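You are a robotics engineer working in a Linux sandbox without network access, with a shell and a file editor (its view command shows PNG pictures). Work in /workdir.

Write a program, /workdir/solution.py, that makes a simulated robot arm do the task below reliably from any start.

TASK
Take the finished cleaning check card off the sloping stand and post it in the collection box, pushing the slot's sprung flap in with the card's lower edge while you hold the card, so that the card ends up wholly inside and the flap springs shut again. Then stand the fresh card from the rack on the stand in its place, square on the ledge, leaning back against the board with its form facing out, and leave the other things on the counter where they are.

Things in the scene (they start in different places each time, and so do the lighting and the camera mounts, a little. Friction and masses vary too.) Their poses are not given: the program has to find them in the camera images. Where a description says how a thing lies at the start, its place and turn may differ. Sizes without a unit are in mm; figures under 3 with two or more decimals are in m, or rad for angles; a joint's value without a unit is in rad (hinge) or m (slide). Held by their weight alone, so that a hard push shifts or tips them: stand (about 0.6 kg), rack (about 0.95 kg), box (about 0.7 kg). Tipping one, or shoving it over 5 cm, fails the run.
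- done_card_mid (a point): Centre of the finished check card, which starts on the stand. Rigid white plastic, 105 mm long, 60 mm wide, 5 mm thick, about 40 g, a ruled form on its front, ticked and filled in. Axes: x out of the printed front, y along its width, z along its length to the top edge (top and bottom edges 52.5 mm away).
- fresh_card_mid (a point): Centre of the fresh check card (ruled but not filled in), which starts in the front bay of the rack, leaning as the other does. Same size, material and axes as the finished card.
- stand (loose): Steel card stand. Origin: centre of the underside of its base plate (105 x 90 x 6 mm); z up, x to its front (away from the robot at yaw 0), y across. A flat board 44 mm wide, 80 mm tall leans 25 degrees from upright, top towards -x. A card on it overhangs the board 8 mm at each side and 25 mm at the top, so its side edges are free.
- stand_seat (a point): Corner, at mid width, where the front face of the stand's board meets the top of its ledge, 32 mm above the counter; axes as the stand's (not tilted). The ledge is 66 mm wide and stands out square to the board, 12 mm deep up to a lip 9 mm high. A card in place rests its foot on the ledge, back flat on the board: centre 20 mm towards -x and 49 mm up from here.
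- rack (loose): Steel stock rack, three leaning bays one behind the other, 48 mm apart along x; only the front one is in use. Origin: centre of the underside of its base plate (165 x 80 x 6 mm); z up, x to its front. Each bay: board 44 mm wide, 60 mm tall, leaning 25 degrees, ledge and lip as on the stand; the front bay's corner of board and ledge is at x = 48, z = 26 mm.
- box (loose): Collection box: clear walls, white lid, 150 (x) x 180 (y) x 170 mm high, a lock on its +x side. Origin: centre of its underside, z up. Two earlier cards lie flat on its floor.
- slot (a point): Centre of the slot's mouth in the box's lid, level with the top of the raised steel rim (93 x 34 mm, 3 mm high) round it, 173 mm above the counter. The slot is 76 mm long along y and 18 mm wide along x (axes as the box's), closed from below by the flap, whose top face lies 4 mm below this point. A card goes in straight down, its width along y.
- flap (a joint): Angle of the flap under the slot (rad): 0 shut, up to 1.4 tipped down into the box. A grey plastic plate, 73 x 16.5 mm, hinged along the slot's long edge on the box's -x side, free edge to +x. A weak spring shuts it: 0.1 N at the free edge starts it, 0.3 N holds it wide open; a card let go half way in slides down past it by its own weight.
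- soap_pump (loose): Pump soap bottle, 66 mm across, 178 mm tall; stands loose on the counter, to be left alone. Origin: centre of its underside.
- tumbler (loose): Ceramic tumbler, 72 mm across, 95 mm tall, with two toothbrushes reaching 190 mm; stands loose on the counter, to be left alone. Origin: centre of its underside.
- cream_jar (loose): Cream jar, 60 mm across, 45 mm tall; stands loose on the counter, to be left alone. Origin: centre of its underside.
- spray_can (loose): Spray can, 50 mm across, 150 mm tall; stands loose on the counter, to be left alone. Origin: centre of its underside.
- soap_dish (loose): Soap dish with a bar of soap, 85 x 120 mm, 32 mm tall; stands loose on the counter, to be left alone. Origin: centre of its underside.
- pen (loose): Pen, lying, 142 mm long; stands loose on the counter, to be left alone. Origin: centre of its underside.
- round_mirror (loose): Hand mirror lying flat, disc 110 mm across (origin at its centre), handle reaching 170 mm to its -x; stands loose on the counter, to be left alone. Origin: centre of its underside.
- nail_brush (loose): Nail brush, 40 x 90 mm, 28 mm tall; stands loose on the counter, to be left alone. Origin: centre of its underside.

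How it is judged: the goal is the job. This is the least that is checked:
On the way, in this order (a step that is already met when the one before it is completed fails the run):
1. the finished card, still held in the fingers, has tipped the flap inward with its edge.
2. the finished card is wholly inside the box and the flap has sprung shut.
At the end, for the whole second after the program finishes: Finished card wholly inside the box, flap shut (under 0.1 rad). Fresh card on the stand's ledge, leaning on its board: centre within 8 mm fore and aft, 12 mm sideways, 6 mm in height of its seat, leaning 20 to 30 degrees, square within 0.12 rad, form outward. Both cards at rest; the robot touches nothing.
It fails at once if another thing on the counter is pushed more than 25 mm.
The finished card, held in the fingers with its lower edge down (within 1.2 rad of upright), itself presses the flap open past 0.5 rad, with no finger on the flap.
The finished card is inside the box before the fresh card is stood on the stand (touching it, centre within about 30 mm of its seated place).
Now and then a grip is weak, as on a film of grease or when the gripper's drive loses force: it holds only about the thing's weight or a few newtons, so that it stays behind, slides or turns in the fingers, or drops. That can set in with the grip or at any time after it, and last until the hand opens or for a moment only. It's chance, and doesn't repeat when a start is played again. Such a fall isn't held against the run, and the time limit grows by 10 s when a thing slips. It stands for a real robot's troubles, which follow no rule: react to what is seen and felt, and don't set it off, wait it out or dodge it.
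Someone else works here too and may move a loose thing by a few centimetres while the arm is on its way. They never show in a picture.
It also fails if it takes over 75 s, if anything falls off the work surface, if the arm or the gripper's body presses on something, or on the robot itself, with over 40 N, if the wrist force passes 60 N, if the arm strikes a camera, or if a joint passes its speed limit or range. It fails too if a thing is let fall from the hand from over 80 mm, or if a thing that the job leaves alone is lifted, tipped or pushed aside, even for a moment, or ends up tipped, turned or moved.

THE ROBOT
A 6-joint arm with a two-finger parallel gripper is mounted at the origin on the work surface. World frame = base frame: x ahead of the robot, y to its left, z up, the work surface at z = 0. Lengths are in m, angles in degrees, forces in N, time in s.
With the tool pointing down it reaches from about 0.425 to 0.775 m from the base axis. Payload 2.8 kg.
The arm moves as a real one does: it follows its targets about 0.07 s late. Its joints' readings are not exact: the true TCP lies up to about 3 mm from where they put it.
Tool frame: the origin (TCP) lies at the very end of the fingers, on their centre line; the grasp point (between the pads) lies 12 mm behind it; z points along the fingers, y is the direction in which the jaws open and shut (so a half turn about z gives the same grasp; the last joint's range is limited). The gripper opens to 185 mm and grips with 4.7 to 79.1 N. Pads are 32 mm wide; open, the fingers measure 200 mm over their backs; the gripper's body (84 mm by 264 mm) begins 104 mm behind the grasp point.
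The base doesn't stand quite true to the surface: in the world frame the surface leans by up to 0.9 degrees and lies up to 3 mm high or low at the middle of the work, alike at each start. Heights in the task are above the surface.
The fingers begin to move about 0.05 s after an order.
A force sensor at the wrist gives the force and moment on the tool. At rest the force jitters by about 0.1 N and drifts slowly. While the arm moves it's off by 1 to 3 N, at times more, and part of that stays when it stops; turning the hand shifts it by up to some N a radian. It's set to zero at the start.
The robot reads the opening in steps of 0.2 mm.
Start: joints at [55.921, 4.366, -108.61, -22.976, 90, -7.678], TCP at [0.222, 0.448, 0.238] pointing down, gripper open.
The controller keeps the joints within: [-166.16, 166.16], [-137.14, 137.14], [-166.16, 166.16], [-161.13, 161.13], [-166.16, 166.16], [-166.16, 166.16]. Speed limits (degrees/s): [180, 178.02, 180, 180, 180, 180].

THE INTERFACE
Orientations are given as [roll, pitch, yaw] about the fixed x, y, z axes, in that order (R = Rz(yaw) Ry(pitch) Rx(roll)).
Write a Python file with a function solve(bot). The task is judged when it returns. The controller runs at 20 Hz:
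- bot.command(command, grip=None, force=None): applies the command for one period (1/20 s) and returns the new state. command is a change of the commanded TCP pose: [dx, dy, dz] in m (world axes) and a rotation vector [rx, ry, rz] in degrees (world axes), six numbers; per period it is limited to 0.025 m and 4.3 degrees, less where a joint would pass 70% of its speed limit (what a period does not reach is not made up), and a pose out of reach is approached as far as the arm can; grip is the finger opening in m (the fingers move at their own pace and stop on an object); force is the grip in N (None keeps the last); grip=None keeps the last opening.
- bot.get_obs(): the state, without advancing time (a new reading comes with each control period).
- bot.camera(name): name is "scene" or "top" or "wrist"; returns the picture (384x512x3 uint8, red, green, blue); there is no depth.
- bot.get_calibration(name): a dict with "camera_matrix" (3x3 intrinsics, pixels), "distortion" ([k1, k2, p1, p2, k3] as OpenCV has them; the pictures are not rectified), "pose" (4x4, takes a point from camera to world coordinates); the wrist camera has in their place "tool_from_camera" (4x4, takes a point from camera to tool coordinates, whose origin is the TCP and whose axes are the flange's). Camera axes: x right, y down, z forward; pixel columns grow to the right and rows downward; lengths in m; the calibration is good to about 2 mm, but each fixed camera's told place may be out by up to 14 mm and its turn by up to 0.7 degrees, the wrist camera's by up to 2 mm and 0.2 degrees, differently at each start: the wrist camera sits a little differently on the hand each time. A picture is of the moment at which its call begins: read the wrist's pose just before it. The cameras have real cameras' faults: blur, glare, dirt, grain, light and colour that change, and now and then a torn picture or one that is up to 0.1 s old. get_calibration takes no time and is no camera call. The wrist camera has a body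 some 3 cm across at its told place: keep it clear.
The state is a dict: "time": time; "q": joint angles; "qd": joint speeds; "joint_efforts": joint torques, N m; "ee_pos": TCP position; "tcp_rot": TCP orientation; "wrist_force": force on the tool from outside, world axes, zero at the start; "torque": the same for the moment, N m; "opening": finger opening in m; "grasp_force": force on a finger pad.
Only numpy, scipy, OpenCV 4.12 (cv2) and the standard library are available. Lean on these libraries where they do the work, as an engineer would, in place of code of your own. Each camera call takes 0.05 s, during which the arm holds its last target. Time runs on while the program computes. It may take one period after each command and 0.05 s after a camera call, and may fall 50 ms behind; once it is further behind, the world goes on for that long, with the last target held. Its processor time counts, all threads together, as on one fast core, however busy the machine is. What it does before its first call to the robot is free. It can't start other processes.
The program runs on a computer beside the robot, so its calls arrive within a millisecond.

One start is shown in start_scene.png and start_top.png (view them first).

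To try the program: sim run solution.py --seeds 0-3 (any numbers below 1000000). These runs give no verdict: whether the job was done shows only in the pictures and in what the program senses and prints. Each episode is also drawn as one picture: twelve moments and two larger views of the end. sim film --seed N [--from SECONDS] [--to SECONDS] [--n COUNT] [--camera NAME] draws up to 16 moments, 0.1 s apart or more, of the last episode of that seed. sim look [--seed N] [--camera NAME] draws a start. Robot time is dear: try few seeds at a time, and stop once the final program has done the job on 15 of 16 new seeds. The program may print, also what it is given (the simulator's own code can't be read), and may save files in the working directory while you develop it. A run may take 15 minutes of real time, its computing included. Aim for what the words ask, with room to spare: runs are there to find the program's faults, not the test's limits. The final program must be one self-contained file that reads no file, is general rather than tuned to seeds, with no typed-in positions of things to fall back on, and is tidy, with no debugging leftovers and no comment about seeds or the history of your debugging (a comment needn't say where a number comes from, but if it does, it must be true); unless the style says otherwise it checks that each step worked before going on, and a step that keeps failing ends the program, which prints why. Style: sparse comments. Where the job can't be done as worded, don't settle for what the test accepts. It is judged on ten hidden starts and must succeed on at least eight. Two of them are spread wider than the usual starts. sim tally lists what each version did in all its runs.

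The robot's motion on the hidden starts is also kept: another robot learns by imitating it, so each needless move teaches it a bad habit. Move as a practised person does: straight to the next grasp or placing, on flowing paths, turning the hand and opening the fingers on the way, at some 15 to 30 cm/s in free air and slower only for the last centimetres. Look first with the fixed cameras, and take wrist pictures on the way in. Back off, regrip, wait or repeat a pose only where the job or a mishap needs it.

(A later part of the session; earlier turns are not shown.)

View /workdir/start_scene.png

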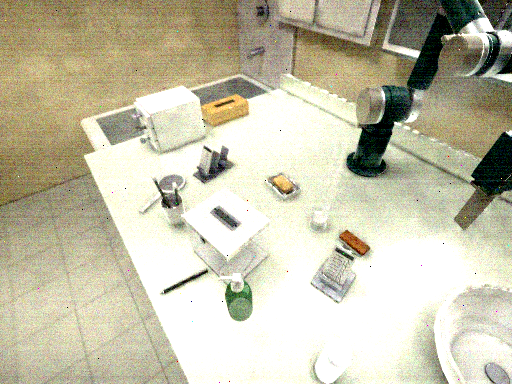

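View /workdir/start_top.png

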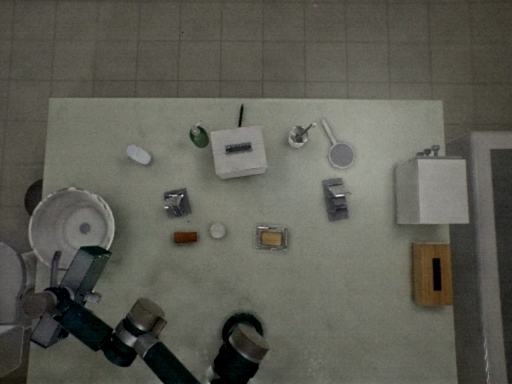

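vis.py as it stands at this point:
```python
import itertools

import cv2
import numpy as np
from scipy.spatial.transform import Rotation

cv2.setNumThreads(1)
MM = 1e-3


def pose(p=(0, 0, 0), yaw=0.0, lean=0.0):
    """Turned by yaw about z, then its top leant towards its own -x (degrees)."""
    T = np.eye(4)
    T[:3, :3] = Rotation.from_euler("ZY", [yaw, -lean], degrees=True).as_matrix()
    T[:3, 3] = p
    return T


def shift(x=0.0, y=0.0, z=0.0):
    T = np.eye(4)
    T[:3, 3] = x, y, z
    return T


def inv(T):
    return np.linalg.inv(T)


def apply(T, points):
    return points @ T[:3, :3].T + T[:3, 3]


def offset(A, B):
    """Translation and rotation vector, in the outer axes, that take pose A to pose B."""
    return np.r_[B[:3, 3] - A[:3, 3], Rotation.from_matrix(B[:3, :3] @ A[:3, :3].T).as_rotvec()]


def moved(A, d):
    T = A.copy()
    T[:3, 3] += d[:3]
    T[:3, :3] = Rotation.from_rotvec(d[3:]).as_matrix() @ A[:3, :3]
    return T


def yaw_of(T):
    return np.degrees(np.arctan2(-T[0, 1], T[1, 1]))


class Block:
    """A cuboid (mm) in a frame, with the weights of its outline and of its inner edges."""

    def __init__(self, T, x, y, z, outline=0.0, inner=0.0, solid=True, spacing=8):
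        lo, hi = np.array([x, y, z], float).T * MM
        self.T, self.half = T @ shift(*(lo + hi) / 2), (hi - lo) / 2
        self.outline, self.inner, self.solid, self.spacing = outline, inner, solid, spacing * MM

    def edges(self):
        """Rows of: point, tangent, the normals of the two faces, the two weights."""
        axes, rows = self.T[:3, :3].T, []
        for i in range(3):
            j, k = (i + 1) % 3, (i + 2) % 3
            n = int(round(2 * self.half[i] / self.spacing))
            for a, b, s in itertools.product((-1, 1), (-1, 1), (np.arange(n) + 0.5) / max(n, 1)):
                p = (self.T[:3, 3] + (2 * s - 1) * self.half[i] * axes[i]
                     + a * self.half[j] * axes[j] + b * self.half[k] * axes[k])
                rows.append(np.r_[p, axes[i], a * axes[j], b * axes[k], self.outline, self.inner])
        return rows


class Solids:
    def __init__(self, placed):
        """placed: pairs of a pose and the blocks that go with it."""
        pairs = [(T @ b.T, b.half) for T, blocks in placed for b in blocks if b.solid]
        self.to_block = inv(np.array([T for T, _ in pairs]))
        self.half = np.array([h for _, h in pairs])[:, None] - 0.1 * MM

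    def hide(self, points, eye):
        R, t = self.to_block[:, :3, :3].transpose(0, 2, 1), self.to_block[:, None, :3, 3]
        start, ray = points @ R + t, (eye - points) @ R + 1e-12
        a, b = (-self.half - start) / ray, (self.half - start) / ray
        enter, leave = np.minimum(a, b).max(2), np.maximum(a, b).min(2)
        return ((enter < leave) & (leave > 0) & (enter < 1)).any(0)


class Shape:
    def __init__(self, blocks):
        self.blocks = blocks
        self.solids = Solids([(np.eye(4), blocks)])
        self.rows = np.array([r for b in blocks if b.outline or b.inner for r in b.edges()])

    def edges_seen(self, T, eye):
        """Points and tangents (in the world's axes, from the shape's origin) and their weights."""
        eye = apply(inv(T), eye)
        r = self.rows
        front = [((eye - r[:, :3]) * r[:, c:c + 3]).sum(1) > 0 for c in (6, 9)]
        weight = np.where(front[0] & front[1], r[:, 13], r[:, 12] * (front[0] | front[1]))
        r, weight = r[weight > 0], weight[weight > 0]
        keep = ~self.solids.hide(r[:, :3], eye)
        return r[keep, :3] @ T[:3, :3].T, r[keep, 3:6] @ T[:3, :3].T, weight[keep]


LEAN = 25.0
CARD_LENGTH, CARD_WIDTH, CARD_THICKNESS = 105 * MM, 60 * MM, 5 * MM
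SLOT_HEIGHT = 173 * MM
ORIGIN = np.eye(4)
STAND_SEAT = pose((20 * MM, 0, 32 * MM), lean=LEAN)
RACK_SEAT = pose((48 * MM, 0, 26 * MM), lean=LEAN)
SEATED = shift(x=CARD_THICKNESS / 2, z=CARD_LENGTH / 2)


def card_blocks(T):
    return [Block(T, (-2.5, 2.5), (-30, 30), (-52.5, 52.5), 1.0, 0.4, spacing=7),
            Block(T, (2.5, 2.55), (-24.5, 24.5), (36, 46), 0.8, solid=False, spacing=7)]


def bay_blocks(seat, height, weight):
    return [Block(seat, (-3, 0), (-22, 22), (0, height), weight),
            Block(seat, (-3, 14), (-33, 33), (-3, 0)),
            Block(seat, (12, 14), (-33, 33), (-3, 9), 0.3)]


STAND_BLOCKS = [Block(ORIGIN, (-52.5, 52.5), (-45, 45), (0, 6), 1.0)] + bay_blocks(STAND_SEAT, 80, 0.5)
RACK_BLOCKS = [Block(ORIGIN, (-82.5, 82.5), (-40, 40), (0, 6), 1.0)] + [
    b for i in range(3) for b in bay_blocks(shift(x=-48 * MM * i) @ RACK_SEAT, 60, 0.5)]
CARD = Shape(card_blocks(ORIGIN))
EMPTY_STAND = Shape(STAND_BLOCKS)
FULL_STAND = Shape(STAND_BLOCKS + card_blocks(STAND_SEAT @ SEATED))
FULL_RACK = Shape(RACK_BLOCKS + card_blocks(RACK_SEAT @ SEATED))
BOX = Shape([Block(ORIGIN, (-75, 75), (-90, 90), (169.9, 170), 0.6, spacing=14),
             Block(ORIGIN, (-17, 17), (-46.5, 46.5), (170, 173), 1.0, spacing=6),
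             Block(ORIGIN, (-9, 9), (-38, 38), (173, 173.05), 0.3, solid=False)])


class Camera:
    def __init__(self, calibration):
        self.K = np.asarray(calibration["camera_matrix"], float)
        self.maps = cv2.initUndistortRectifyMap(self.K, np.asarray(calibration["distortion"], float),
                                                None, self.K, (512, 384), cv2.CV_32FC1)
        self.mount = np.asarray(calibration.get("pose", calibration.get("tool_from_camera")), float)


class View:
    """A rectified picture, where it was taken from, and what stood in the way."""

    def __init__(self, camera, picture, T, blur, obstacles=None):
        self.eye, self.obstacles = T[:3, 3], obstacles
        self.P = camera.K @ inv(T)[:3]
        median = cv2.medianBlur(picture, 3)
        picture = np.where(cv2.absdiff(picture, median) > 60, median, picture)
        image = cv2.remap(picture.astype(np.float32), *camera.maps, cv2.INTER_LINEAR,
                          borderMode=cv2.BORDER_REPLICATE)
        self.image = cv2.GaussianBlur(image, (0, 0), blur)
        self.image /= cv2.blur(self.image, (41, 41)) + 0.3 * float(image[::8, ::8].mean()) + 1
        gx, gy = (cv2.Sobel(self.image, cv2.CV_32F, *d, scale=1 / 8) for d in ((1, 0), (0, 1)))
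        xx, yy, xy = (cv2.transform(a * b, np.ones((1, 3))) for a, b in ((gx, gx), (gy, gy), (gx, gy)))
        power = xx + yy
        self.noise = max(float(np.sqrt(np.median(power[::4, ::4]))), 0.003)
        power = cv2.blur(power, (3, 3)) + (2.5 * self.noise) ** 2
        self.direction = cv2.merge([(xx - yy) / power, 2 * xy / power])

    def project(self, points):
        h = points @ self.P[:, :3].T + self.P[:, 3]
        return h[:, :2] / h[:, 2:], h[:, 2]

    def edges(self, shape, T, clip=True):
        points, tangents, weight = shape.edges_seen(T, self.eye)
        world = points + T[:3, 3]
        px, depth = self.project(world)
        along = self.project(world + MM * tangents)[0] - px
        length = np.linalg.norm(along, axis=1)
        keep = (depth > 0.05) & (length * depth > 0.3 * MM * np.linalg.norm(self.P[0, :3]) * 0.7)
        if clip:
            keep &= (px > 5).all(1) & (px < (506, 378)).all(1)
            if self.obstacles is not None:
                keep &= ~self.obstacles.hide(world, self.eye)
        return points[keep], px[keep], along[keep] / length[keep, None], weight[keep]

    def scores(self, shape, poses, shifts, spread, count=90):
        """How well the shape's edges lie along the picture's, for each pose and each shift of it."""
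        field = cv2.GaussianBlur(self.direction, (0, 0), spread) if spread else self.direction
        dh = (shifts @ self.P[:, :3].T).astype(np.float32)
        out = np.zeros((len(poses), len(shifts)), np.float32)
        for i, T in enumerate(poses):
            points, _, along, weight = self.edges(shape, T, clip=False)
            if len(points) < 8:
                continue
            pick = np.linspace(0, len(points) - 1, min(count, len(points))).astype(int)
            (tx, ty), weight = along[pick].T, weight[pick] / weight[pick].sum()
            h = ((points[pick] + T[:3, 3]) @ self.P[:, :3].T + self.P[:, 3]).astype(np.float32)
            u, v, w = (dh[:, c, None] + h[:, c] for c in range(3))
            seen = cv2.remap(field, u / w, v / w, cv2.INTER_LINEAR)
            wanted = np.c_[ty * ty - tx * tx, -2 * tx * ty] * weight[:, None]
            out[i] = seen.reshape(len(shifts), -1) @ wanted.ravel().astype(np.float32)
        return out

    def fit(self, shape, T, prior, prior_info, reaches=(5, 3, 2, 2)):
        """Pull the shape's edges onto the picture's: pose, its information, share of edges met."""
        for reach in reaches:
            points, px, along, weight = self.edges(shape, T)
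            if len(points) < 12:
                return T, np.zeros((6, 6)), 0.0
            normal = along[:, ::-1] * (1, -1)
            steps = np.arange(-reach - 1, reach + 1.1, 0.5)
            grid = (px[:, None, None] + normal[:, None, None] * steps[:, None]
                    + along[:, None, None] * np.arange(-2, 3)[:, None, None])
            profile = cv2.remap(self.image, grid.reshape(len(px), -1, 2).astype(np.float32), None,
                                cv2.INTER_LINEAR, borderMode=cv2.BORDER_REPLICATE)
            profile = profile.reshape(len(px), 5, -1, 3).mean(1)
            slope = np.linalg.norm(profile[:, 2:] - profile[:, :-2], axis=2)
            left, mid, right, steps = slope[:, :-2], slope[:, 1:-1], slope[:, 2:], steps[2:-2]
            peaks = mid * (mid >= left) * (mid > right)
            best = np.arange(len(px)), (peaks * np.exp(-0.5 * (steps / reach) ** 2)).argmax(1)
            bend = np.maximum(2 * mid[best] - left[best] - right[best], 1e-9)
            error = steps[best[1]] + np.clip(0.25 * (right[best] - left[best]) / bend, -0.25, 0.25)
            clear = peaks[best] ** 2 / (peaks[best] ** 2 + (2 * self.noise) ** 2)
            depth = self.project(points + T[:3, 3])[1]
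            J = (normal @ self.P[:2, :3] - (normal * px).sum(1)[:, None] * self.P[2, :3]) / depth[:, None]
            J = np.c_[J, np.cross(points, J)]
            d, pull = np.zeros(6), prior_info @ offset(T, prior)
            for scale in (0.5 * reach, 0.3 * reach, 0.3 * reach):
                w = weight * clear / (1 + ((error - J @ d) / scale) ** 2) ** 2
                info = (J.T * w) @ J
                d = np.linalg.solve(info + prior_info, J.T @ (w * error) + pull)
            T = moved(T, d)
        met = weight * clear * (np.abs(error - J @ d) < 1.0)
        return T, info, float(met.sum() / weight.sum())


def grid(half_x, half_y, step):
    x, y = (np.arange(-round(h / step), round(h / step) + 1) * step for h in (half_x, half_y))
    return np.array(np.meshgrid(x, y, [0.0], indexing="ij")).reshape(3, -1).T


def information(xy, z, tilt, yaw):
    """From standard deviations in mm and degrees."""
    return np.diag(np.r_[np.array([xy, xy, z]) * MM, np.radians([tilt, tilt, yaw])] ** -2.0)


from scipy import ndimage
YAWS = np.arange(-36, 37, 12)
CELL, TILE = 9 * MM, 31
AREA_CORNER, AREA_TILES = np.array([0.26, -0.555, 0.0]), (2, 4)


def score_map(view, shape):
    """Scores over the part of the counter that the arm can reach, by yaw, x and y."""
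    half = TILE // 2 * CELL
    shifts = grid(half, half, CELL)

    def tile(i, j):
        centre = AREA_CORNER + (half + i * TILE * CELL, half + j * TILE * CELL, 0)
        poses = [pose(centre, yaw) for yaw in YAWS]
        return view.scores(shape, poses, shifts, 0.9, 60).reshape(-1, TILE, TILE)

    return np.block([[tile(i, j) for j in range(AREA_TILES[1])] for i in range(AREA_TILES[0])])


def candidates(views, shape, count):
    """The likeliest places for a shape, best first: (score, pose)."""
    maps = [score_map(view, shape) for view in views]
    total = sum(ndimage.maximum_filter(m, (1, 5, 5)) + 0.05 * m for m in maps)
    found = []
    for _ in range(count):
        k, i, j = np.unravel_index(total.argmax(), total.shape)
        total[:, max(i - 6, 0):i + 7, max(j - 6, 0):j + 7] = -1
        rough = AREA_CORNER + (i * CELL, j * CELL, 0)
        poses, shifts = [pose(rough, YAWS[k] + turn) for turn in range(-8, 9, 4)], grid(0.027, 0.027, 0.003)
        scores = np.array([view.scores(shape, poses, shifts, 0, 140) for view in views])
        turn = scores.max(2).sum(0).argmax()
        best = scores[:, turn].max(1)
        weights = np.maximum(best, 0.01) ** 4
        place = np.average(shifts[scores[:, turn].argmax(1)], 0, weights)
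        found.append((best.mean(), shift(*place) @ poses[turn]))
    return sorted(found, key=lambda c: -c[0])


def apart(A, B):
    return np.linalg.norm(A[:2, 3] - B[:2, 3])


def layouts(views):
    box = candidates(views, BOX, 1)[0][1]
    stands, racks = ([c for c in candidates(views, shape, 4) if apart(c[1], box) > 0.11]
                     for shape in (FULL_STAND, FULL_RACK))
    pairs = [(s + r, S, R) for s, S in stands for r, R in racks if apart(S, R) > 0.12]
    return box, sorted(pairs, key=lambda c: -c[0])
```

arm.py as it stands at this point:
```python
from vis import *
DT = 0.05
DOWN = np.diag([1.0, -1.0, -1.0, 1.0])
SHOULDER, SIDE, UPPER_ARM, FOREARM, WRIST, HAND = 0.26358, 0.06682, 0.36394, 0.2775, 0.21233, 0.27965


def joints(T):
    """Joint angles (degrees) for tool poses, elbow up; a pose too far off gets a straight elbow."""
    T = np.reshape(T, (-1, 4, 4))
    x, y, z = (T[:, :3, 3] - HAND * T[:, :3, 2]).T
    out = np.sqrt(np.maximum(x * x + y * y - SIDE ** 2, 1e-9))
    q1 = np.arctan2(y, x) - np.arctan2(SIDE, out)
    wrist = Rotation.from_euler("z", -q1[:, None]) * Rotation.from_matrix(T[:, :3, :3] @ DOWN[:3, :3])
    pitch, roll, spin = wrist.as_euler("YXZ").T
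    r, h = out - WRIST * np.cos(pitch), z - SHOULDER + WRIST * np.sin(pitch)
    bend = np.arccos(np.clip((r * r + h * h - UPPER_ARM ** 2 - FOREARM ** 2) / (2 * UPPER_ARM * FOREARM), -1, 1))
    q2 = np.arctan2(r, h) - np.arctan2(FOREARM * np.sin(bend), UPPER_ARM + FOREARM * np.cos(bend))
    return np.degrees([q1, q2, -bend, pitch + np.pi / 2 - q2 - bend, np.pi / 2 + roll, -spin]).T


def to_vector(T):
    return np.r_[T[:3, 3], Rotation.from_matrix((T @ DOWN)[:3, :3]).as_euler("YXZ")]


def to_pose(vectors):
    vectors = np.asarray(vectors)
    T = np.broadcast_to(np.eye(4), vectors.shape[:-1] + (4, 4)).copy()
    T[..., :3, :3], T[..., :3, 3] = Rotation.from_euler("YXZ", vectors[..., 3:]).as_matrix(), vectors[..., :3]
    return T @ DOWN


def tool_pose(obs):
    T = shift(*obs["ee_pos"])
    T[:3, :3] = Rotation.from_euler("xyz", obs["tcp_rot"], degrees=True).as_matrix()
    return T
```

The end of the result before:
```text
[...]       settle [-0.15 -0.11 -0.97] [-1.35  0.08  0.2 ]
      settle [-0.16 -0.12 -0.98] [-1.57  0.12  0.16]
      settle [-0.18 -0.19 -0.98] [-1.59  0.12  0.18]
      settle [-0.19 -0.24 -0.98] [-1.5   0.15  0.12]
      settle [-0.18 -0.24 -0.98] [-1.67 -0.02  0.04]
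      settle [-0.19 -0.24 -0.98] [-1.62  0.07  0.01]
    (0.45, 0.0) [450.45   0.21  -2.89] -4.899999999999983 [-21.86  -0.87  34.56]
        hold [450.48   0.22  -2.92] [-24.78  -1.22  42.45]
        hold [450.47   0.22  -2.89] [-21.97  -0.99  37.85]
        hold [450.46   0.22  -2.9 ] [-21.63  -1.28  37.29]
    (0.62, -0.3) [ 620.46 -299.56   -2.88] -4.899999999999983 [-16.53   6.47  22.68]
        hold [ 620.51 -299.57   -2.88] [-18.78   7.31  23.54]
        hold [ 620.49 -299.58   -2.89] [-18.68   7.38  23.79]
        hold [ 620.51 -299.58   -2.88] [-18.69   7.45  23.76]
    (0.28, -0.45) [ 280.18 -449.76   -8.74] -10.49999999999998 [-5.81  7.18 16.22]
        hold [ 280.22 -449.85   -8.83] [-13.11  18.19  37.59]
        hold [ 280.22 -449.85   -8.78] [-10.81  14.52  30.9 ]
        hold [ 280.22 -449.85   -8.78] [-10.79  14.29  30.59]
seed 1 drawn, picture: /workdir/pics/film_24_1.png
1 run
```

```bash
cd /workdir; cat > solution.py <<'E'
"""Post the finished check card in the box, then stand the fresh card on the stand.

Things are found by fitting edge models to the pictures: roughly with the fixed cameras,
then closely with the wrist camera on each way in. Cards are held by their side edges.
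"""
import itertools
from collections import namedtuple

import cv2
import numpy as np
from scipy import ndimage
from scipy.spatial.transform import Rotation

cv2.setNumThreads(1)

MM = 1e-3
DT = 0.05


class Mishap(Exception):
    """A step went wrong in a way that is worth another try."""


class Failure(Exception):
    """The job cannot go on."""


# ---------------------------------------------------------------- geometry

def shift(x=0.0, y=0.0, z=0.0):
    T = np.eye(4)
    T[:3, 3] = x, y, z
    return T


def pose(p=(0, 0, 0), yaw=0.0, lean=0.0):
    """Turned by yaw about z, then its top leant towards its own -x (degrees)."""
    T = shift(*p)
    T[:3, :3] = Rotation.from_euler("ZY", [yaw, -lean], degrees=True).as_matrix()
    return T


inv = np.linalg.inv
norm = np.linalg.norm


def apply(T, points):
    return points @ T[:3, :3].T + T[:3, 3]


def offset(A, B):
    """Translation and rotation vector, in the outer axes, that take pose A to pose B."""
    return np.r_[B[:3, 3] - A[:3, 3], Rotation.from_matrix(B[:3, :3] @ A[:3, :3].T).as_rotvec()]


def moved(A, d):
    T = A.copy()
    T[:3, 3] += d[:3]
    T[:3, :3] = Rotation.from_rotvec(d[3:]).as_matrix() @ A[:3, :3]
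    return T


def size_of(d):
    """One length for an offset: a turn counts as the way it moves a point 0.1 m off."""
    return np.hypot(norm(d[..., :3], axis=-1), 0.1 * norm(d[..., 3:], axis=-1))


def yaw_of(T):
    return np.degrees(np.arctan2(-T[0, 1], T[1, 1]))


def apart(A, B):
    return norm(A[:2, 3] - B[:2, 3])


def grid(half_x, half_y, step):
    x, y = (np.arange(-round(h / step), round(h / step) + 1) * step for h in (half_x, half_y))
    return np.array(np.meshgrid(x, y, [0.0], indexing="ij")).reshape(3, -1).T


def information(mm, degrees):
    return np.diag(np.r_[np.multiply(mm, MM), np.radians(degrees)] ** -2.0)


ORIGIN = np.eye(4)
# The counter's height over x and y in the base frame, measured by touching it.
COUNTER_SLOPE, COUNTER_HEIGHT = np.array([0.0136, 0.0085]), -8.9 * MM


def on_counter(xy, yaw, height=0.0):
    T = moved(pose(yaw=yaw), np.r_[0, 0, 0, COUNTER_SLOPE[1], -COUNTER_SLOPE[0], 0])
    T[:3, 3] = xy[0], xy[1], COUNTER_HEIGHT + COUNTER_SLOPE @ xy[:2] + height
    return T


# ---------------------------------------------------------------- shapes

class Block:
    """A cuboid (mm) in a frame, with the weights of its outline and of its inner edges."""

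    def __init__(self, T, x, y, z, outline=0.0, inner=0.0, solid=True, spacing=8):
        lo, hi = np.array([x, y, z], float).T * MM
        self.T, self.half = T @ shift(*(lo + hi) / 2), (hi - lo) / 2
        self.outline, self.inner, self.solid, self.spacing = outline, inner, solid, spacing * MM
        self.corners = apply(T, np.array(list(itertools.product(x, y, z))) * MM)

    def edges(self):
        """Rows of: point, tangent, the normals of the two faces, the two weights."""
        axes, rows = self.T[:3, :3].T, []
        for i in range(3):
            j, k = (i + 1) % 3, (i + 2) % 3
            n = round(2 * self.half[i] / self.spacing)
            for a, b, s in itertools.product((-1, 1), (-1, 1), range(n)):
                p = (self.T[:3, 3] + ((2 * s + 1) / n - 1) * self.half[i] * axes[i]
                     + a * self.half[j] * axes[j] + b * self.half[k] * axes[k])
                rows.append(np.r_[p, axes[i], a * axes[j], b * axes[k], self.outline, self.inner])
        return rows


class Shape:
    def __init__(self, blocks):
        self.solids = [b for b in blocks if b.solid]
        self.to_solid = inv(np.array([b.T for b in self.solids]))
        self.half = np.array([b.half for b in self.solids])[:, None] - 0.1 * MM
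        self.rows = np.array([row for b in blocks if b.outline for row in b.edges()])

    def hides(self, points, eye):
        R, t = self.to_solid[:, :3, :3].transpose(0, 2, 1), self.to_solid[:, None, :3, 3]
        start, ray = points @ R + t, (eye - points) @ R + 1e-12
        a, b = (-self.half - start) / ray, (self.half - start) / ray
        enter, leave = np.minimum(a, b).max(2), np.maximum(a, b).min(2)
        return ((enter < leave) & (leave > 0)).any(0)

    def edges_seen(self, T, eye):
        """Points and tangents (outer axes, from the shape's origin) and their weights."""
        eye, r = apply(inv(T), eye), self.rows
        one, other = (((eye - r[:, :3]) * r[:, c:c + 3]).sum(1) > 0 for c in (6, 9))
        weight = np.where(one & other, r[:, 13], r[:, 12] * (one | other))
        r, weight = r[weight > 0], weight[weight > 0]
        keep = ~self.hides(r[:, :3], eye)
        return r[keep, :3] @ T[:3, :3].T, r[keep, 3:6] @ T[:3, :3].T, weight[keep]


LEAN = 25.0
CARD_LENGTH, CARD_WIDTH, CARD_THICKNESS = 105 * MM, 60 * MM, 5 * MM
SLOT = shift(z=173 * MM)
STAND_SEAT = pose((20 * MM, 0, 32 * MM), lean=LEAN)
RACK_SEAT = pose((48 * MM, 0, 26 * MM), lean=LEAN)
ABOVE_FOOT = shift(z=CARD_LENGTH / 2)
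SEATED = shift(x=CARD_THICKNESS / 2) @ ABOVE_FOOT


def card_blocks(T):
    body = Block(T, (-2.5, 2.5), (-30, 30), (-52.5, 52.5), 1.0, 0.4, spacing=7)
    header = Block(T, (2.5, 2.55), (-24.5, 24.5), (36, 46), 0.8, solid=False, spacing=7)
    return [body, header]


def bay_blocks(seat, height):
    board = Block(seat, (-3, 0), (-22, 22), (0, height), 0.5)
    ledge = Block(seat, (-3, 14), (-33, 33), (-3, 0))
    lip = Block(seat, (12, 14), (-33, 33), (-3, 9), 0.3)
    return [board, ledge, lip]


STAND_BLOCKS = [Block(ORIGIN, (-52.5, 52.5), (-45, 45), (0, 6), 1.0)] + bay_blocks(STAND_SEAT, 80)
RACK_BLOCKS = [Block(ORIGIN, (-82.5, 82.5), (-40, 40), (0, 6), 1.0)] + [
    b for i in range(3) for b in bay_blocks(shift(x=-48 * MM * i) @ RACK_SEAT, 60)]
CARD = Shape(card_blocks(ORIGIN))
EMPTY_STAND = Shape(STAND_BLOCKS)
FULL_STAND = Shape(STAND_BLOCKS + card_blocks(STAND_SEAT @ SEATED))
FULL_RACK = Shape(RACK_BLOCKS + card_blocks(RACK_SEAT @ SEATED))
BOX = Shape([Block(ORIGIN, (-75, 75), (-90, 90), (169.9, 170), 0.6, spacing=14),
             Block(ORIGIN, (-17, 17), (-46.5, 46.5), (170, 173), 1.0, spacing=6),
             Block(ORIGIN, (-9, 9), (-38, 38), (173, 173.05), 0.3, solid=False)])


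def hand_blocks(opening):
    h = opening / MM / 2
    return [Block(ORIGIN, (-17, 17), (h, h + 11), (-116, 1)),
            Block(ORIGIN, (-17, 17), (-h - 11, -h), (-116, 1)),
            Block(ORIGIN, (-43, 43), (-132, 132), (-150, -110))]


# ---------------------------------------------------------------- vision

class Camera:
    def __init__(self, calibration):
        self.K = np.asarray(calibration["camera_matrix"], float)
        self.maps = cv2.initUndistortRectifyMap(self.K, np.asarray(calibration["distortion"], float),
                                                None, self.K, (512, 384), cv2.CV_32FC1)
        self.mount = np.asarray(calibration.get("pose", calibration.get("tool_from_camera")), float)


class View:
    """A rectified picture with its edge directions, evened out for light and grain."""

    def __init__(self, camera, picture, blur):
        self.camera = camera
        self.place(ORIGIN)
        median = cv2.medianBlur(picture, 3)
        picture = np.where(cv2.absdiff(picture, median) > 60, median, picture)
        image = cv2.remap(picture.astype(np.float32), *camera.maps, cv2.INTER_LINEAR,
                          borderMode=cv2.BORDER_REPLICATE)
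        self.image = cv2.GaussianBlur(image, (0, 0), blur)
        self.image /= cv2.blur(self.image, (41, 41)) + 0.3 * float(image[::8, ::8].mean()) + 1
        gx, gy = (cv2.Sobel(self.image, cv2.CV_32F, *d, scale=1 / 8) for d in ((1, 0), (0, 1)))
        xx, yy, xy = (cv2.transform(a * b, np.ones((1, 3))) for a, b in ((gx, gx), (gy, gy), (gx, gy)))
        self.noise = max(float(np.sqrt(np.median((xx + yy)[:280:4, ::4]))), 0.003)
        power = cv2.blur(xx + yy, (3, 3)) + (2.5 * self.noise) ** 2
        self.direction = cv2.merge([(xx - yy) / power, 2 * xy / power])
        self.hidden = np.zeros(xx.shape, np.uint8)

    def place(self, carrier):
        T = carrier @ self.camera.mount
        self.eye, self.P = T[:3, 3], self.camera.K @ inv(T)[:3]

    def project(self, points):
        h = points @ self.P[:, :3].T + self.P[:, 3]
        return h[:, :2] / h[:, 2:], h[:, 2]

    def cover(self, blocks, T=ORIGIN):
        """Ignore the part of the picture that these blocks take up."""
        for block in blocks:
            hull = cv2.convexHull(self.project(apply(T, block.corners))[0].round().astype(np.int32))
            cv2.fillConvexPoly(self.hidden, hull, 1)
            cv2.polylines(self.hidden, [hull], True, 1, 5)
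        self.direction[self.hidden > 0] = 0

    def edges(self, shape, T, clip=True):
        points, tangents, weight = shape.edges_seen(T, self.eye)
        px, depth = self.project(points + T[:3, 3])
        along = self.project(points + T[:3, 3] + MM * tangents)[0] - px
        length = norm(along, axis=1)
        keep = (depth > 0.05) & (length * depth > 0.2 * MM * self.camera.K[0, 0])
        if clip:
            keep &= (px > 5).all(1) & (px < (506, 378)).all(1)
            keep[keep] = self.hidden[tuple(px[keep].round().astype(int).T[::-1])] == 0
        return points[keep], px[keep], along[keep] / length[keep, None], weight[keep]

    def scores(self, shape, poses, shifts, spread, count=90):
        """How well the shape's edges lie along the picture's, for each pose and each shift of it."""
        field = cv2.GaussianBlur(self.direction, (0, 0), spread) if spread else self.direction
        dh = (shifts @ self.P[:, :3].T).astype(np.float32)
        out = np.zeros((len(poses), len(shifts)), np.float32)
        for i, T in enumerate(poses):
            points, _, along, weight = self.edges(shape, T, clip=False)
            if len(points) < 8:
                continue
            pick = np.linspace(0, len(points) - 1, min(count, len(points))).astype(int)
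            (tx, ty), weight = along[pick].T, weight[pick] / weight[pick].sum()
            h = ((points[pick] + T[:3, 3]) @ self.P[:, :3].T + self.P[:, 3]).astype(np.float32)
            u, v, w = (dh[:, c, None] + h[:, c] for c in range(3))
            seen = cv2.remap(field, u / w, v / w, cv2.INTER_LINEAR).reshape(len(shifts), -1)
            wanted = np.c_[ty * ty - tx * tx, -2 * tx * ty] * weight[:, None]
            out[i] = np.einsum("ij,j", seen, wanted.ravel().astype(np.float32))
        return out

    def search(self, shape, poses, shifts, spread):
        scores = self.scores(shape, poses, shifts, spread)
        i, j = np.unravel_index(scores.argmax(), scores.shape)
        return shift(*shifts[j]) @ poses[i], float(scores[i, j])

    def fit(self, shape, T, prior, prior_info, reaches=(4, 2, 2)):
        """Pull the shape's edges onto the picture's; gives the pose and the share of edges met."""
        for reach in reaches:
            points, px, along, weight = self.edges(shape, T)
            if len(points) < 15:
                return T, 0.0
            normal = along[:, ::-1] * (1, -1)
            error, clear = self.nearest_edges(px, along, normal, reach)
            depth = self.project(points + T[:3, 3])[1]
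            J = (normal @ self.P[:2, :3] - (normal * px).sum(1)[:, None] * self.P[2, :3]) / depth[:, None]
            J = np.c_[J, np.cross(points, J)]
            d, pull = np.zeros(6), prior_info @ offset(T, prior)
            for scale in (0.6 * reach, 0.4 * reach, 0.4 * reach):
                w = 0.3 * weight * clear / (1 + ((error - J @ d) / scale) ** 2) ** 2
                d = np.linalg.solve((J.T * w) @ J + prior_info, J.T @ (w * error) + pull)
            T = moved(T, d)
        return T, float(np.average(clear * (np.abs(error - J @ d) < 1.0), weights=weight))

    def nearest_edges(self, px, along, normal, reach):
        """For each point, the way along its normal to an edge, and how clear that edge is."""
        steps = np.arange(-reach - 1, reach + 1.1, 0.5)
        samples = (px[:, None, None] + normal[:, None, None] * steps[:, None]
                   + along[:, None, None] * np.arange(-2, 3)[:, None, None])
        profile = cv2.remap(self.image, samples.reshape(len(px), -1, 2).astype(np.float32), None,
                            cv2.INTER_LINEAR, borderMode=cv2.BORDER_REPLICATE)
        profile = profile.reshape(len(px), 5, -1, 3).mean(1)
        slope = norm(profile[:, 2:] - profile[:, :-2], axis=2)
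        left, mid, right, steps = slope[:, :-2], slope[:, 1:-1], slope[:, 2:], steps[2:-2]
        peaks = mid * (mid >= left) * (mid > right)
        best = np.arange(len(px)), (peaks * np.exp(-0.5 * (steps / reach) ** 2)).argmax(1)
        bend = np.maximum(2 * mid[best] - left[best] - right[best], 1e-9)
        error = steps[best[1]] + np.clip(0.25 * (right[best] - left[best]) / bend, -0.25, 0.25)
        return error, peaks[best] ** 2 / (peaks[best] ** 2 + (2 * self.noise) ** 2)


YAWS = np.arange(-36, 37, 12)
CELL, TILE = 9 * MM, 31
REACH_CORNER, REACH_TILES = np.array([0.26, -0.555]), (2, 4)


def score_map(view, shape):
    """Scores over the part of the counter that the arm can reach, by yaw, x and y."""
    half = TILE // 2 * CELL
    shifts = grid(half, half, CELL)

    def tile(*index):
        poses = [on_counter(REACH_CORNER + half + np.multiply(index, TILE * CELL), yaw) for yaw in YAWS]
        return view.scores(shape, poses, shifts, 0.9, 60).reshape(-1, TILE, TILE)

    return np.block([[tile(i, j) for j in range(REACH_TILES[1])] for i in range(REACH_TILES[0])])


def candidates(views, shape, count):
    """The likeliest (score, pose) of a shape in the fixed views, which may disagree a little."""
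    maps = [score_map(view, shape) for view in views]
    total = sum(ndimage.maximum_filter(m, (1, 5, 5)) + 0.05 * m for m in maps)
    shifts, found = grid(27 * MM, 27 * MM, 3 * MM), []
    for _ in range(count):
        k, i, j = np.unravel_index(total.argmax(), total.shape)
        total[:, max(i - 6, 0):i + 7, max(j - 6, 0):j + 7] = -1
        poses = [on_counter(REACH_CORNER + (i * CELL, j * CELL), YAWS[k] + turn) for turn in range(-8, 9, 4)]
        scores = np.array([view.scores(shape, poses, shifts, 0, 140) for view in views])
        turn = scores.max(2).sum(0).argmax()
        best = scores[:, turn].max(1)
        place = np.average(shifts[scores[:, turn].argmax(1)], 0, np.maximum(best, 0.01) ** 4)
        found.append((best.mean(), shift(*place) @ poses[turn]))
    return found


class Thing:
    """Something standing on the counter, followed in the wrist pictures."""

    PRIOR = information((50, 50, 2), (0.25, 0.25, 10))

    def __init__(self, name, shape, T):
        self.name, self.shape, self.T = name, shape, T
        self.doubt = 20 * MM
        self.confirmed = False

    def observe(self, view, smear):
        """smear: how far off a late picture would put the thing."""
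        self.confirmed = False
        T, quality = self.fit(view, self.T)
        poses = [on_counter(self.T[:2, 3], yaw_of(self.T) + turn) for turn in range(-12, 13, 6)]
        rough, score = view.search(self.shape, poses, grid(0.068, 0.068, 4 * MM), 1.2)
        other, other_quality = self.fit(view, rough)
        if other_quality > quality + 0.05:
            T, quality = other, other_quality
        self.last = T, quality, score
        if quality < 0.4:
            return
        d, noise = offset(self.T, T), 0.7 * MM + 0.3 * smear
        jump = norm(d[:2])
        self.confirmed = jump < 2.5 * MM + 0.5 * smear
        doubt = np.hypot(self.doubt, 0.7 * MM) if self.confirmed else max(self.doubt, jump)
        gain = doubt ** 2 / (doubt ** 2 + noise ** 2)
        self.T, self.doubt = moved(self.T, gain * d), doubt * np.sqrt(1 - gain)

    def fit(self, view, T):
        return view.fit(self.shape, T, on_counter(T[:2, 3], yaw_of(T)), self.PRIOR)


# ---------------------------------------------------------------- arm

DOWN = np.diag([1.0, -1.0, -1.0, 1.0])
# Link lengths fitted to the arm's joint and TCP readings.
SHOULDER, SIDE, UPPER_ARM, FOREARM, WRIST, HAND = 0.26358, 0.06682, 0.36394, 0.2775, 0.21233, 0.27965
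EASY_JOINTS = np.array([(-150, 150), (-60, 110), (-147, -24), (-140, 140), (25, 155), (-158, 158)])
FAST, SLOW, CREEP = 0.27, 0.07, 0.012
ACCELERATION, TURN_RATE, JOINT_RATE = 0.7, np.radians(55), 80.0

Key = namedtuple("Key", "T speed blend", defaults=(FAST, 0.0))


def joints(T):
    """Joint angles (degrees) for tool poses, elbow up; a pose too far off gets a straight elbow."""
    T = np.reshape(T, (-1, 4, 4))
    x, y, z = (T[:, :3, 3] - HAND * T[:, :3, 2]).T
    out = np.sqrt(np.maximum(x * x + y * y - SIDE ** 2, 1e-9))
    q1 = np.arctan2(y, x) - np.arctan2(SIDE, out)
    wrist = Rotation.from_euler("z", -q1[:, None]) * Rotation.from_matrix(T[:, :3, :3] @ DOWN[:3, :3])
    pitch, roll, spin = wrist.as_euler("YXZ").T
    r, h = out - WRIST * np.cos(pitch), z - SHOULDER + WRIST * np.sin(pitch)
    bend = np.arccos(np.clip((r * r + h * h - UPPER_ARM ** 2 - FOREARM ** 2) / (2 * UPPER_ARM * FOREARM), -1, 1))
    q2 = np.arctan2(r, h) - np.arctan2(FOREARM * np.sin(bend), UPPER_ARM + FOREARM * np.cos(bend))
    return np.degrees([q1, q2, -bend, pitch + np.pi / 2 - q2 - bend, np.pi / 2 + roll, -spin]).T


def within_reach(*poses):
    q = joints(np.array(poses))
    return bool(((q > EASY_JOINTS[:, 0]) & (q < EASY_JOINTS[:, 1])).all())


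def to_vector(T):
    return np.r_[T[:3, 3], Rotation.from_matrix((T @ DOWN)[:3, :3]).as_euler("YXZ")]


def to_pose(vectors):
    T = np.broadcast_to(np.eye(4), vectors.shape[:-1] + (4, 4)).copy()
    T[..., :3, :3], T[..., :3, 3] = Rotation.from_euler("YXZ", vectors[..., 3:]).as_matrix(), vectors[..., :3]
    return T @ DOWN


class Path:
    """A timed way from rest to rest through key poses, with its corners rounded."""

    def __init__(self, start, keys):
        X = np.array([to_vector(T) for T in [start] + [k.T for k in keys]])
        legs = np.maximum(size_of(np.diff(X, axis=0)), 1e-6)
        blends = np.r_[0, [k.blend for k in keys[:-1]], 0]
        room = np.minimum(1, legs / np.maximum(blends[:-1] + blends[1:], 1e-9))
        pieces, limits, marks = [X[:1]], [], []
        for i, key in enumerate(keys):
            leave = X[i + 1] + (X[i] - X[i + 1]) * blends[i + 1] * room[i] / legs[i]
            pieces.append(np.linspace(pieces[-1][-1], leave, int(legs[i] / (2 * MM)) + 3)[1:])
            if blends[i + 1]:
                join = X[i + 1] + (X[i + 2] - X[i + 1]) * blends[i + 1] * room[i + 1] / legs[i + 1]
                s = np.linspace(0, 1, 30)[1:, None]
                pieces.append((1 - s) ** 2 * leave + 2 * s * (1 - s) * X[i + 1] + s ** 2 * join)
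            marks.append(sum(map(len, pieces)) - 1)
            limits += [key.speed] * (marks[-1] - len(limits))
        X = np.vstack(pieces)
        self.times = self.timing(X, np.array(limits))
        self.X, self.key_times, self.duration = X, self.times[marks], self.times[-1]

    @staticmethod
    def timing(X, limits):
        dX = np.diff(X, axis=0)
        ds = np.maximum(size_of(dX), 1e-7)
        dq = np.abs(np.diff(joints(to_pose(X)), axis=0)).max(1)
        limits = ds / np.max([ds / limits, norm(dX[:, 3:], axis=1) / TURN_RATE, dq / JOINT_RATE], axis=0)
        v = np.r_[0, np.minimum(limits[:-1], limits[1:]), 0]
        real = np.flatnonzero(ds > 1e-5)
        bend = size_of(np.diff(dX[real] / ds[real, None], axis=0)) / np.maximum(ds[real[1:]], MM)
        v[real[1:]] = np.minimum(v[real[1:]], np.sqrt(1.5 * ACCELERATION / (bend + 1e-6)))
        s = 2 * ACCELERATION * np.r_[0, np.cumsum(ds)]
        speeding_up = np.minimum.accumulate(v ** 2 - s) + s
        slowing_down = np.minimum.accumulate((v ** 2 + s)[::-1])[::-1] - s
        v = np.sqrt(np.maximum(np.minimum(speeding_up, slowing_down), 1e-8))
        return np.r_[0, np.cumsum(2 * ds / (v[:-1] + v[1:]))]

    def at(self, t):
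        window = t + DT * np.array([-1, -0.5, 0, 0.5, 1])
        return to_pose(np.array([np.interp(window, self.times, x).mean() for x in self.X.T]))


class Arm:
    def __init__(self, bot):
        self.bot = bot
        self.obs = bot.get_obs()
        self.target = self.pose
        self.grip = self.force = None

    @property
    def pose(self):
        T = shift(*self.obs["ee_pos"])
        T[:3, :3] = Rotation.from_euler("xyz", self.obs["tcp_rot"], degrees=True).as_matrix()
        return T

    def step(self, T=None):
        """One period towards T, no further than the controller will go, so that its target stays known."""
        d = np.zeros(6)
        if T is not None:
            d = offset(self.target, T)
            dq = np.abs(np.diff(joints([self.target, T]), axis=0)).max()
            d /= max(1, norm(d[:3]) / 0.024, np.degrees(norm(d[3:])) / 4.2, dq / 6.0)
            self.target = moved(self.target, d)
        self.obs = self.bot.command(np.r_[d[:3], np.degrees(d[3:])], grip=self.grip, force=self.force)

    def wait(self, done, seconds):
        for _ in range(round(seconds / DT)):
            self.step()
            if done(self.obs):
                return True
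        return False


# ---------------------------------------------------------------- the job

OPEN, SHUT = 82 * MM, 45 * MM
FIRM, LIGHT = 30.0, 8.0
OVER_BOX = 0.2
SNAP_TIMES = (1.3, 0.75, 0.4, 0.1)


def grip_on_card(depth, slant):
    """The tool's pose in the card's frame: depth below the top edge, slanted towards the front."""
    return pose((0, 0, CARD_LENGTH / 2 - depth), lean=-slant) @ DOWN


def raised(T, z):
    return shift(z=max(z - T[2, 3], 0)) @ T


class Job:
    def __init__(self, bot):
        self.bot, self.arm = bot, Arm(bot)
        self.cameras = {name: Camera(bot.get_calibration(name)) for name in ("top", "scene", "wrist")}
        self.hold = None
        self.box = self.stand = self.rack = None

    def run(self):
        self.survey()
        self.pick(self.stand, STAND_SEAT @ SEATED, 12 * MM, [])
        self.stand.shape = EMPTY_STAND
        self.post()
        self.pick(self.rack, RACK_SEAT @ SEATED, 24 * MM, [self.stand.T @ STAND_SEAT @ SEATED])
        self.stand_up()

    def survey(self):
        views = [View(self.cameras[name], self.bot.camera(name), 0.8) for name in ("top", "scene")]
        box = candidates(views, BOX, 1)[0][1]
        stands, racks = ([c for c in candidates(views, shape, 4) if apart(c[1], box) > 0.11]
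                         for shape in (FULL_STAND, FULL_RACK))
        pairs = [(s + r, S, R) for s, S in stands for r, R in racks if apart(S, R) > 0.12]
        _, stand, rack = max(pairs, key=lambda pair: pair[0])
        self.box = Thing("box", BOX, box)
        self.stand = Thing("stand", FULL_STAND, stand)
        self.rack = Thing("rack", FULL_RACK, rack)

    def look(self, thing=None):
        """A wrist picture, used to correct the card in the hand and the given thing."""
        arm = self.arm
        arm.obs = self.bot.get_obs()
        tool, q, qd = arm.pose, arm.obs["q"], arm.obs["qd"]
        view = View(self.cameras["wrist"], self.bot.camera("wrist"), 1.0)
        view.cover(hand_blocks(arm.obs["opening"]))
        if self.hold is not None:
            self.observe_hold(view)
            view.cover(CARD.solids, self.hold)
        view.place(tool)
        if thing:
            local = apply(inv(tool), thing.T[:3, 3])
            ray = (thing.T[:3, 3] - view.eye) / norm(thing.T[:3, 3] - view.eye)
            drift = apply(arm.target, local) - thing.T[:3, 3]
            thing.observe(view, norm(np.cross(drift, ray)))
        return view

    def observe_hold(self, view):
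        """The card can only slide between the pads and turn about the jaws' axis."""
        prior = information((3, 1.5, 2), (0.5, 6, 1))
        T, quality = view.fit(CARD, self.hold, self.hold, prior)
        poses = [pose(lean=turn) @ self.hold for turn in range(-30, 31, 3)]
        rough, score = view.search(CARD, poses, grid(6 * MM, 8 * MM, 2 * MM)[:, [0, 2, 1]] + (0, 0, 6 * MM), 1.0)
        other, other_quality = view.fit(CARD, rough, rough, prior)
        self.last_hold = T, quality, other, other_quality
        if other_quality > max(quality + 0.15, 0.45):
            self.hold = other
        elif quality > 0.45:
            self.hold = moved(self.hold, 0.5 * offset(self.hold, T))

    def check_hold(self):
        if self.hold is not None and self.arm.obs["opening"] < CARD_WIDTH - 4 * MM:
            self.hold = None
            raise Mishap("the card slipped out of the fingers")

    def travel(self, keys, thing=None, gate=-1, guard=None, on_gate=None):
        """Follow the keys, bending the way as the pictures correct the thing and the card in the hand.

        The key numbered gate is passed only once the thing's place is confirmed. Beyond it, a
        force over guard stops the hand; the result says whether that happened.
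        """
        arm, path = self.arm, Path(self.arm.target, keys)
        t_gate = path.key_times[gate]
        t_free = path.key_times[0] if len(keys) > 3 else 0.0
        snaps = [t_gate - s for s in SNAP_TIMES if s < t_gate - 0.1] if thing else []
        planned_thing, planned_hold = thing.T if thing else None, self.hold
        t, rate, waited, rest_force = -DT, 1.0, 0, None
        bent, bending = np.zeros(6), np.zeros(6)
        while t < path.duration + DT or size_of(bending) > 0.1 * MM:
            wanted = np.zeros(6)
            if thing:
                T = path.at(max(t, t_gate))
                regrip = ORIGIN if self.hold is None else planned_hold @ inv(self.hold)
                wanted = offset(T, thing.T @ inv(planned_thing) @ T @ regrip)
            bending += 0.3 * (wanted - bent) - 0.8 * bending
            bending /= max(1, size_of(bending) / (6 * MM))
            bent += bending
            ready = not thing or rest_force is not None or (
                thing.confirmed and size_of(wanted - bent) < 2 * MM)
            rate = min(rate + 0.34, 1.0 if ready or snaps else max(t_gate + 0.1 - t, 0) / 0.15)
            t += rate * DT
            snap = bool(snaps) and t >= snaps[0]
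            if not (snaps or ready):
                waited += 1
                if waited > 40:
                    raise Mishap(f"the {thing.name} was not seen where expected")
                snap = waited % 3 == 0 and not thing.confirmed
            # The arm holds its target during a picture, so lead by half a period before it.
            ahead = t + 0.5 * rate * DT * snap
            share = np.clip((ahead - t_free) / max(t_gate - 0.4 - t_free, 0.3), 0, 1)
            arm.step(moved(path.at(ahead), share * bent))
            self.check_hold()
            if rest_force is None and ready and not snaps and t >= t_gate:
                rest_force = arm.obs["wrist_force"]
                if on_gate:
                    on_gate()
            if guard and rest_force is not None:
                push = arm.obs["wrist_force"] - rest_force
                if push[2] > guard or norm(push) > 2 * guard:
                    arm.step(shift(z=0.3 * MM) @ arm.pose)
                    return True
                rest_force = rest_force + 0.15 * push
            if snap:
                snaps = snaps[1:]
                self.look(thing)
                t += rate * DT
        return False

    def crossing(self, start, end, below):
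        """Keys for the way between two poses over the things; below: how far the load hangs."""
        box = self.box.T
        line = apply(inv(box), np.linspace(start[:3, 3], end[:3, 3], 30))
        gap = norm(np.maximum(np.abs(line[:, :2]) - (0.075, 0.09), 0), axis=1)
        height = box[2, 3] + OVER_BOX + below
        blends = np.clip(gap[[0, -1]] - 0.03, 0.04, 0.13)
        return [Key(raised(start, height), FAST, blends[0]), Key(raised(end, height), FAST, blends[1])]

    def pick(self, holder, card, depth, later):
        arm = self.arm
        places = [holder.T @ card] + later
        for slant in range(5, 41, 5):
            grip = grip_on_card(depth, slant)
            if within_reach(*[shift(z=z) @ T @ grip for T in places for z in (0, 0.18)]):
                break
        else:
            raise Failure(f"the card on the {holder.name} is out of reach")
        goal = holder.T @ card @ grip
        gate = goal @ shift(z=-depth - 15 * MM)
        near = goal @ shift(z=-depth - 40 * MM)
        keys = self.crossing(arm.target, near, 0.01)
        if arm.target[2, 3] > keys[0].T[2, 3] - 0.01:
            keys = keys[1:]
        keys += [Key(near, FAST, 0.015), Key(gate, 0.1), Key(goal, SLOW)]
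        arm.grip, arm.force = OPEN, FIRM
        if self.travel(keys, holder, gate=-2, guard=8.0):
            raise Mishap("the fingers met something on the way to the card")
        arm.grip = SHUT
        arm.wait(lambda obs: obs["grasp_force"] > 0.6 * FIRM or obs["opening"] < SHUT + 5 * MM, 0.6)
        self.hold = inv(arm.pose) @ holder.T @ card
        self.hold[1, 3] = 0
        self.check_hold()

    def lift_keys(self, end):
        start = self.arm.target
        card = start @ self.hold
        clear = shift(*(card[:3, 2] + (0, 0, 1)) * 12 * MM) @ start
        below = max(T[2, 3] - (T @ self.hold @ inv(ABOVE_FOOT))[2, 3] for T in (start, end))
        return [Key(clear, 0.12, 0.01)] + self.crossing(clear, end, below)

    def post(self):
        arm, to_tool = self.arm, ABOVE_FOOT @ inv(self.hold)
        slot = self.box.T @ SLOT

        def entering(depth, lean):
            return slot @ pose(lean=lean) @ shift(z=-depth) @ to_tool

        lean = next((a for a in range(0, 31, 2) if within_reach(shift(z=0.035) @ entering(0, a))), None)
        if lean is None:
            raise Failure("the slot is out of reach")
        tips = apply(inv(slot) @ entering(0, 0), np.array([(-16 * MM, 0, 0), (16 * MM, 0, 0)]))
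        depth = tips[:, 2].min() - 2.5 * MM
        last_lean = next((a for a in range(0, lean, 2) if within_reach(entering(depth, a))), lean)
        gate = shift(z=10 * MM) @ entering(0, lean)
        keys = self.lift_keys(shift(z=25 * MM) @ gate) + [
            Key(gate, 0.1), Key(entering(8 * MM, lean), 0.06),
            Key(entering(depth - 4 * MM, last_lean), 0.14), Key(entering(depth, last_lean), CREEP)]
        stopped = self.travel(keys, self.box, gate=-4, guard=5.0)
        reached = -(inv(self.box.T @ SLOT) @ arm.pose @ self.hold @ inv(ABOVE_FOOT))[2, 3]
        if stopped and reached < CARD_LENGTH / 2:
            raise Mishap("the card stuck in the slot")
        self.release()

    def release(self):
        self.hold, self.arm.grip = None, OPEN
        self.arm.wait(lambda obs: obs["opening"] > CARD_WIDTH + 5 * MM, 0.6)

    def stand_up(self):
        arm = self.arm
        seat = self.stand.T @ STAND_SEAT
        to_tool = pose(lean=-1.5) @ ABOVE_FOOT @ inv(self.hold)

        def foot_at(out, up):
            return seat @ shift(CARD_THICKNESS / 2 + out * MM, 0, up * MM) @ to_tool

        near = foot_at(14, 60)
        keys = self.lift_keys(near) + [Key(near, FAST, 0.02), Key(foot_at(4, 22), 0.1),
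                                       Key(foot_at(0.8, 5), 0.05), Key(foot_at(0, -3), 0.02)]

        def loosen():
            arm.force = LIGHT

        self.travel(keys, self.stand, gate=-3, guard=2.5, on_gate=loosen)
        self.release()
        self.travel([Key(arm.target @ shift(z=-0.07))])
        self.look()


def solve(bot):
    try:
        Job(bot).run()
    except (Mishap, Failure) as reason:
        print(f"Stopped: {reason}")
E
cat > dev.py <<'E'
import sys,pickle,zlib,time,traceback,os,json; sys.path.insert(0,'/workdir')
import numpy as np, solution as S
np.set_printoptions(precision=1,suppress=True,linewidth=200)
CFG=json.load(open('/workdir/cfg.json')) if os.path.exists('/workdir/cfg.json') else {}
class Rec:
    def __init__(s,b): s.b=b;s.log=[];s.pics=[];s.hook=None
    def command(s,c,grip=None,force=None):
        if s.hook: grip,force=s.hook(grip,force)
        o=s.b.command(c,grip=grip,force=force);s.log.append((np.array(c),grip,force,o));return o
    def get_obs(s): return s.b.get_obs()
    def get_calibration(s,n): return s.b.get_calibration(n)
    def camera(s,n):
        o=s.b.get_obs();im=s.b.camera(n);s.pics.append(dict(name=n,obs=o,im=im));return im
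def f(T): return '%s %s'%(T[:3,3]*1e3,S.Rotation.from_matrix(T[:3,:3]).as_euler('xyz',degrees=True))
def solve(bot):
    r=Rec(bot);now=lambda:'%5.2f'%bot.get_obs()['time']
    V=CFG.get('v',1)
    class J(S.Job): pass
    def look(self,thing=None,*a,**k):
        t=time.process_time();h0=self.hold;T0=thing.T if thing else None
        v=S.Job.look(self,thing,*a,**k);p=r.pics[-1];p.update(hold=self.hold,hold0=h0,thing=thing and (thing.name,thing.T,T0,[k for k,x in vars(S).items() if x is thing.shape][0]))
        s=now()+' look'
        if thing: s+=' %s %s q%.2f %s'%(thing.name,f(thing.T),thing.quality if hasattr(thing,'quality') else thing.last[1],'ok' if thing.confirmed else '--')
        if h0 is not None: s+=' | hold foot %s lean %.1f'%((self.hold@S.inv(S.ABOVE_FOOT))[:3,3]*1e3,np.degrees(np.arcsin(-self.hold[0,2])))
        if h0 is not None and hasattr(self,'last_hold'): s+=' q%.2f/%.2f'%self.last_hold[1::2]
        if V: print(s,'%dms'%((time.process_time()-t)*1e3))
        return v
    J.look=look
    def wrap(n):
        def g(self,*a,**k):
            try: x=getattr(S.Job,n)(self,*a,**k)
            except S.Mishap as e: print(now(),n,'MISHAP',e);raise
            o=self.arm.obs
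            if V or n not in('travel',): print(now(),n,x if isinstance(x,(bool,str)) else '',o['ee_pos']*1e3,'open %.1f F %.1f'%(o['opening']*1e3,o['grasp_force']),'q3 %.0f'%o['q'][2])
            if n=='survey': print('   ',*[t.name+f(t.T) for t in(self.box,self.stand,self.rack)])
            return x
        setattr(J,n,g)
    for n in CFG.get('wrap',('survey','pick','post','stand_up','travel')): wrap(n)
    job=J(r)
    key='%08x'%zlib.crc32(bot.get_calibration('top')['pose'].tobytes())
    if CFG.get('inject'):
        import inject; r.hook=inject.make(job,r,CFG['inject'],key)
    try: job.run()
    except (S.Mishap,S.Failure) as e: print('STOPPED',e)
    except Exception: print(traceback.format_exc())
    print(now(),'key',key)
    pickle.dump(dict(log=r.log,pics=r.pics,cal={n:bot.get_calibration(n) for n in('top','scene','wrist')}),open('/workdir/data/r_%s.pkl'%key,'wb'))
E
cat > run.sh <<'E'
#!/bin/bash
sim run dev.py --seeds $1 | tee last.txt
awk '/^seed [0-9]+:/{s=$2;gsub(":","",s)} / key /{print s,$NF}' last.txt | while read s k; do mv data/r_$k.pkl data/run_$s.pkl; done
E
chmod +x run.sh; ./run.sh 1
```

```text
seed 1: ran (9.09 s, 0.39 s of it while the program computed)
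  peaks (forces smoothed over 0.04 s; joint_speed as a share of its limit): {'wrist_N': 31.34, 'joint_speed': 0.47}
  printed:
     0.49 survey  [222.  447.5 237.7] open 184.6 F 0.0 q3 -109
        box[641.5   5.8   0. ] [ 0.3 -0.9 12. ] stand[ 412.7 -283.7   -5.7] [ 0.5 -0.7 -4. ] rack[389.4 325.8  -0.9] [ 0.4 -0.8  4. ]
     2.69 look stand [ 412.8 -304.7   -5.9] [ 0.5 -0.7 -5. ] q0.69 -- 32ms
     3.24 look stand [ 413.4 -304.1   -5.9] [ 0.6 -0.7 -4.7] q0.62 ok 42ms
     3.59 look stand [ 414.  -303.2   -5.9] [ 0.5 -0.7 -3.7] q0.65 ok 37ms
     3.89 look stand [ 413.1 -304.9   -5.5] [ 0.5 -0.7 -2.9] q0.64 ok 37ms
     4.44 travel False [ 392.6 -305.1  112.3] open 82.1 F 0.0 q3 -143
     4.69 pick  [ 393.8 -304.3  112.4] open 59.1 F 30.0 q3 -143
     5.99 look box [641.4  -8.   -0.1] [ 0.3 -0.9 12.8] q0.80 -- | hold foot [ 9.2 -0.6 93.7] lean 5.9 q0.99/0.85 65ms
     6.54 look box [641.6  -8.5   0. ] [ 0.3 -0.9 12.3] q0.48 ok | hold foot [ 9.5 -1.  93.8] lean 6.5 q1.00/0.99 49ms
     6.89 look box [641.7  -9.   -0.1] [ 0.3 -0.9 12.8] q0.46 ok | hold foot [ 9.7 -1.1 93.9] lean 6.9 q0.99/0.99 62ms
     7.19 look box [643.8  -7.3  -0.7] [ 0.3 -0.9 12.5] q0.72 ok | hold foot [  7.8  -1.2 108.3] lean 4.0 q0.73/0.93 41ms
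     7.79 travel True [644.8  -9.3 268.1] open 59.1 F 30.0 q3 -70
     7.79 post MISHAP the card stuck in the slot
    STOPPED the card stuck in the slot
     7.79 key 99795c5b
seed 1 drawn, picture: /workdir/pics/film_25_1.png
1 run
```

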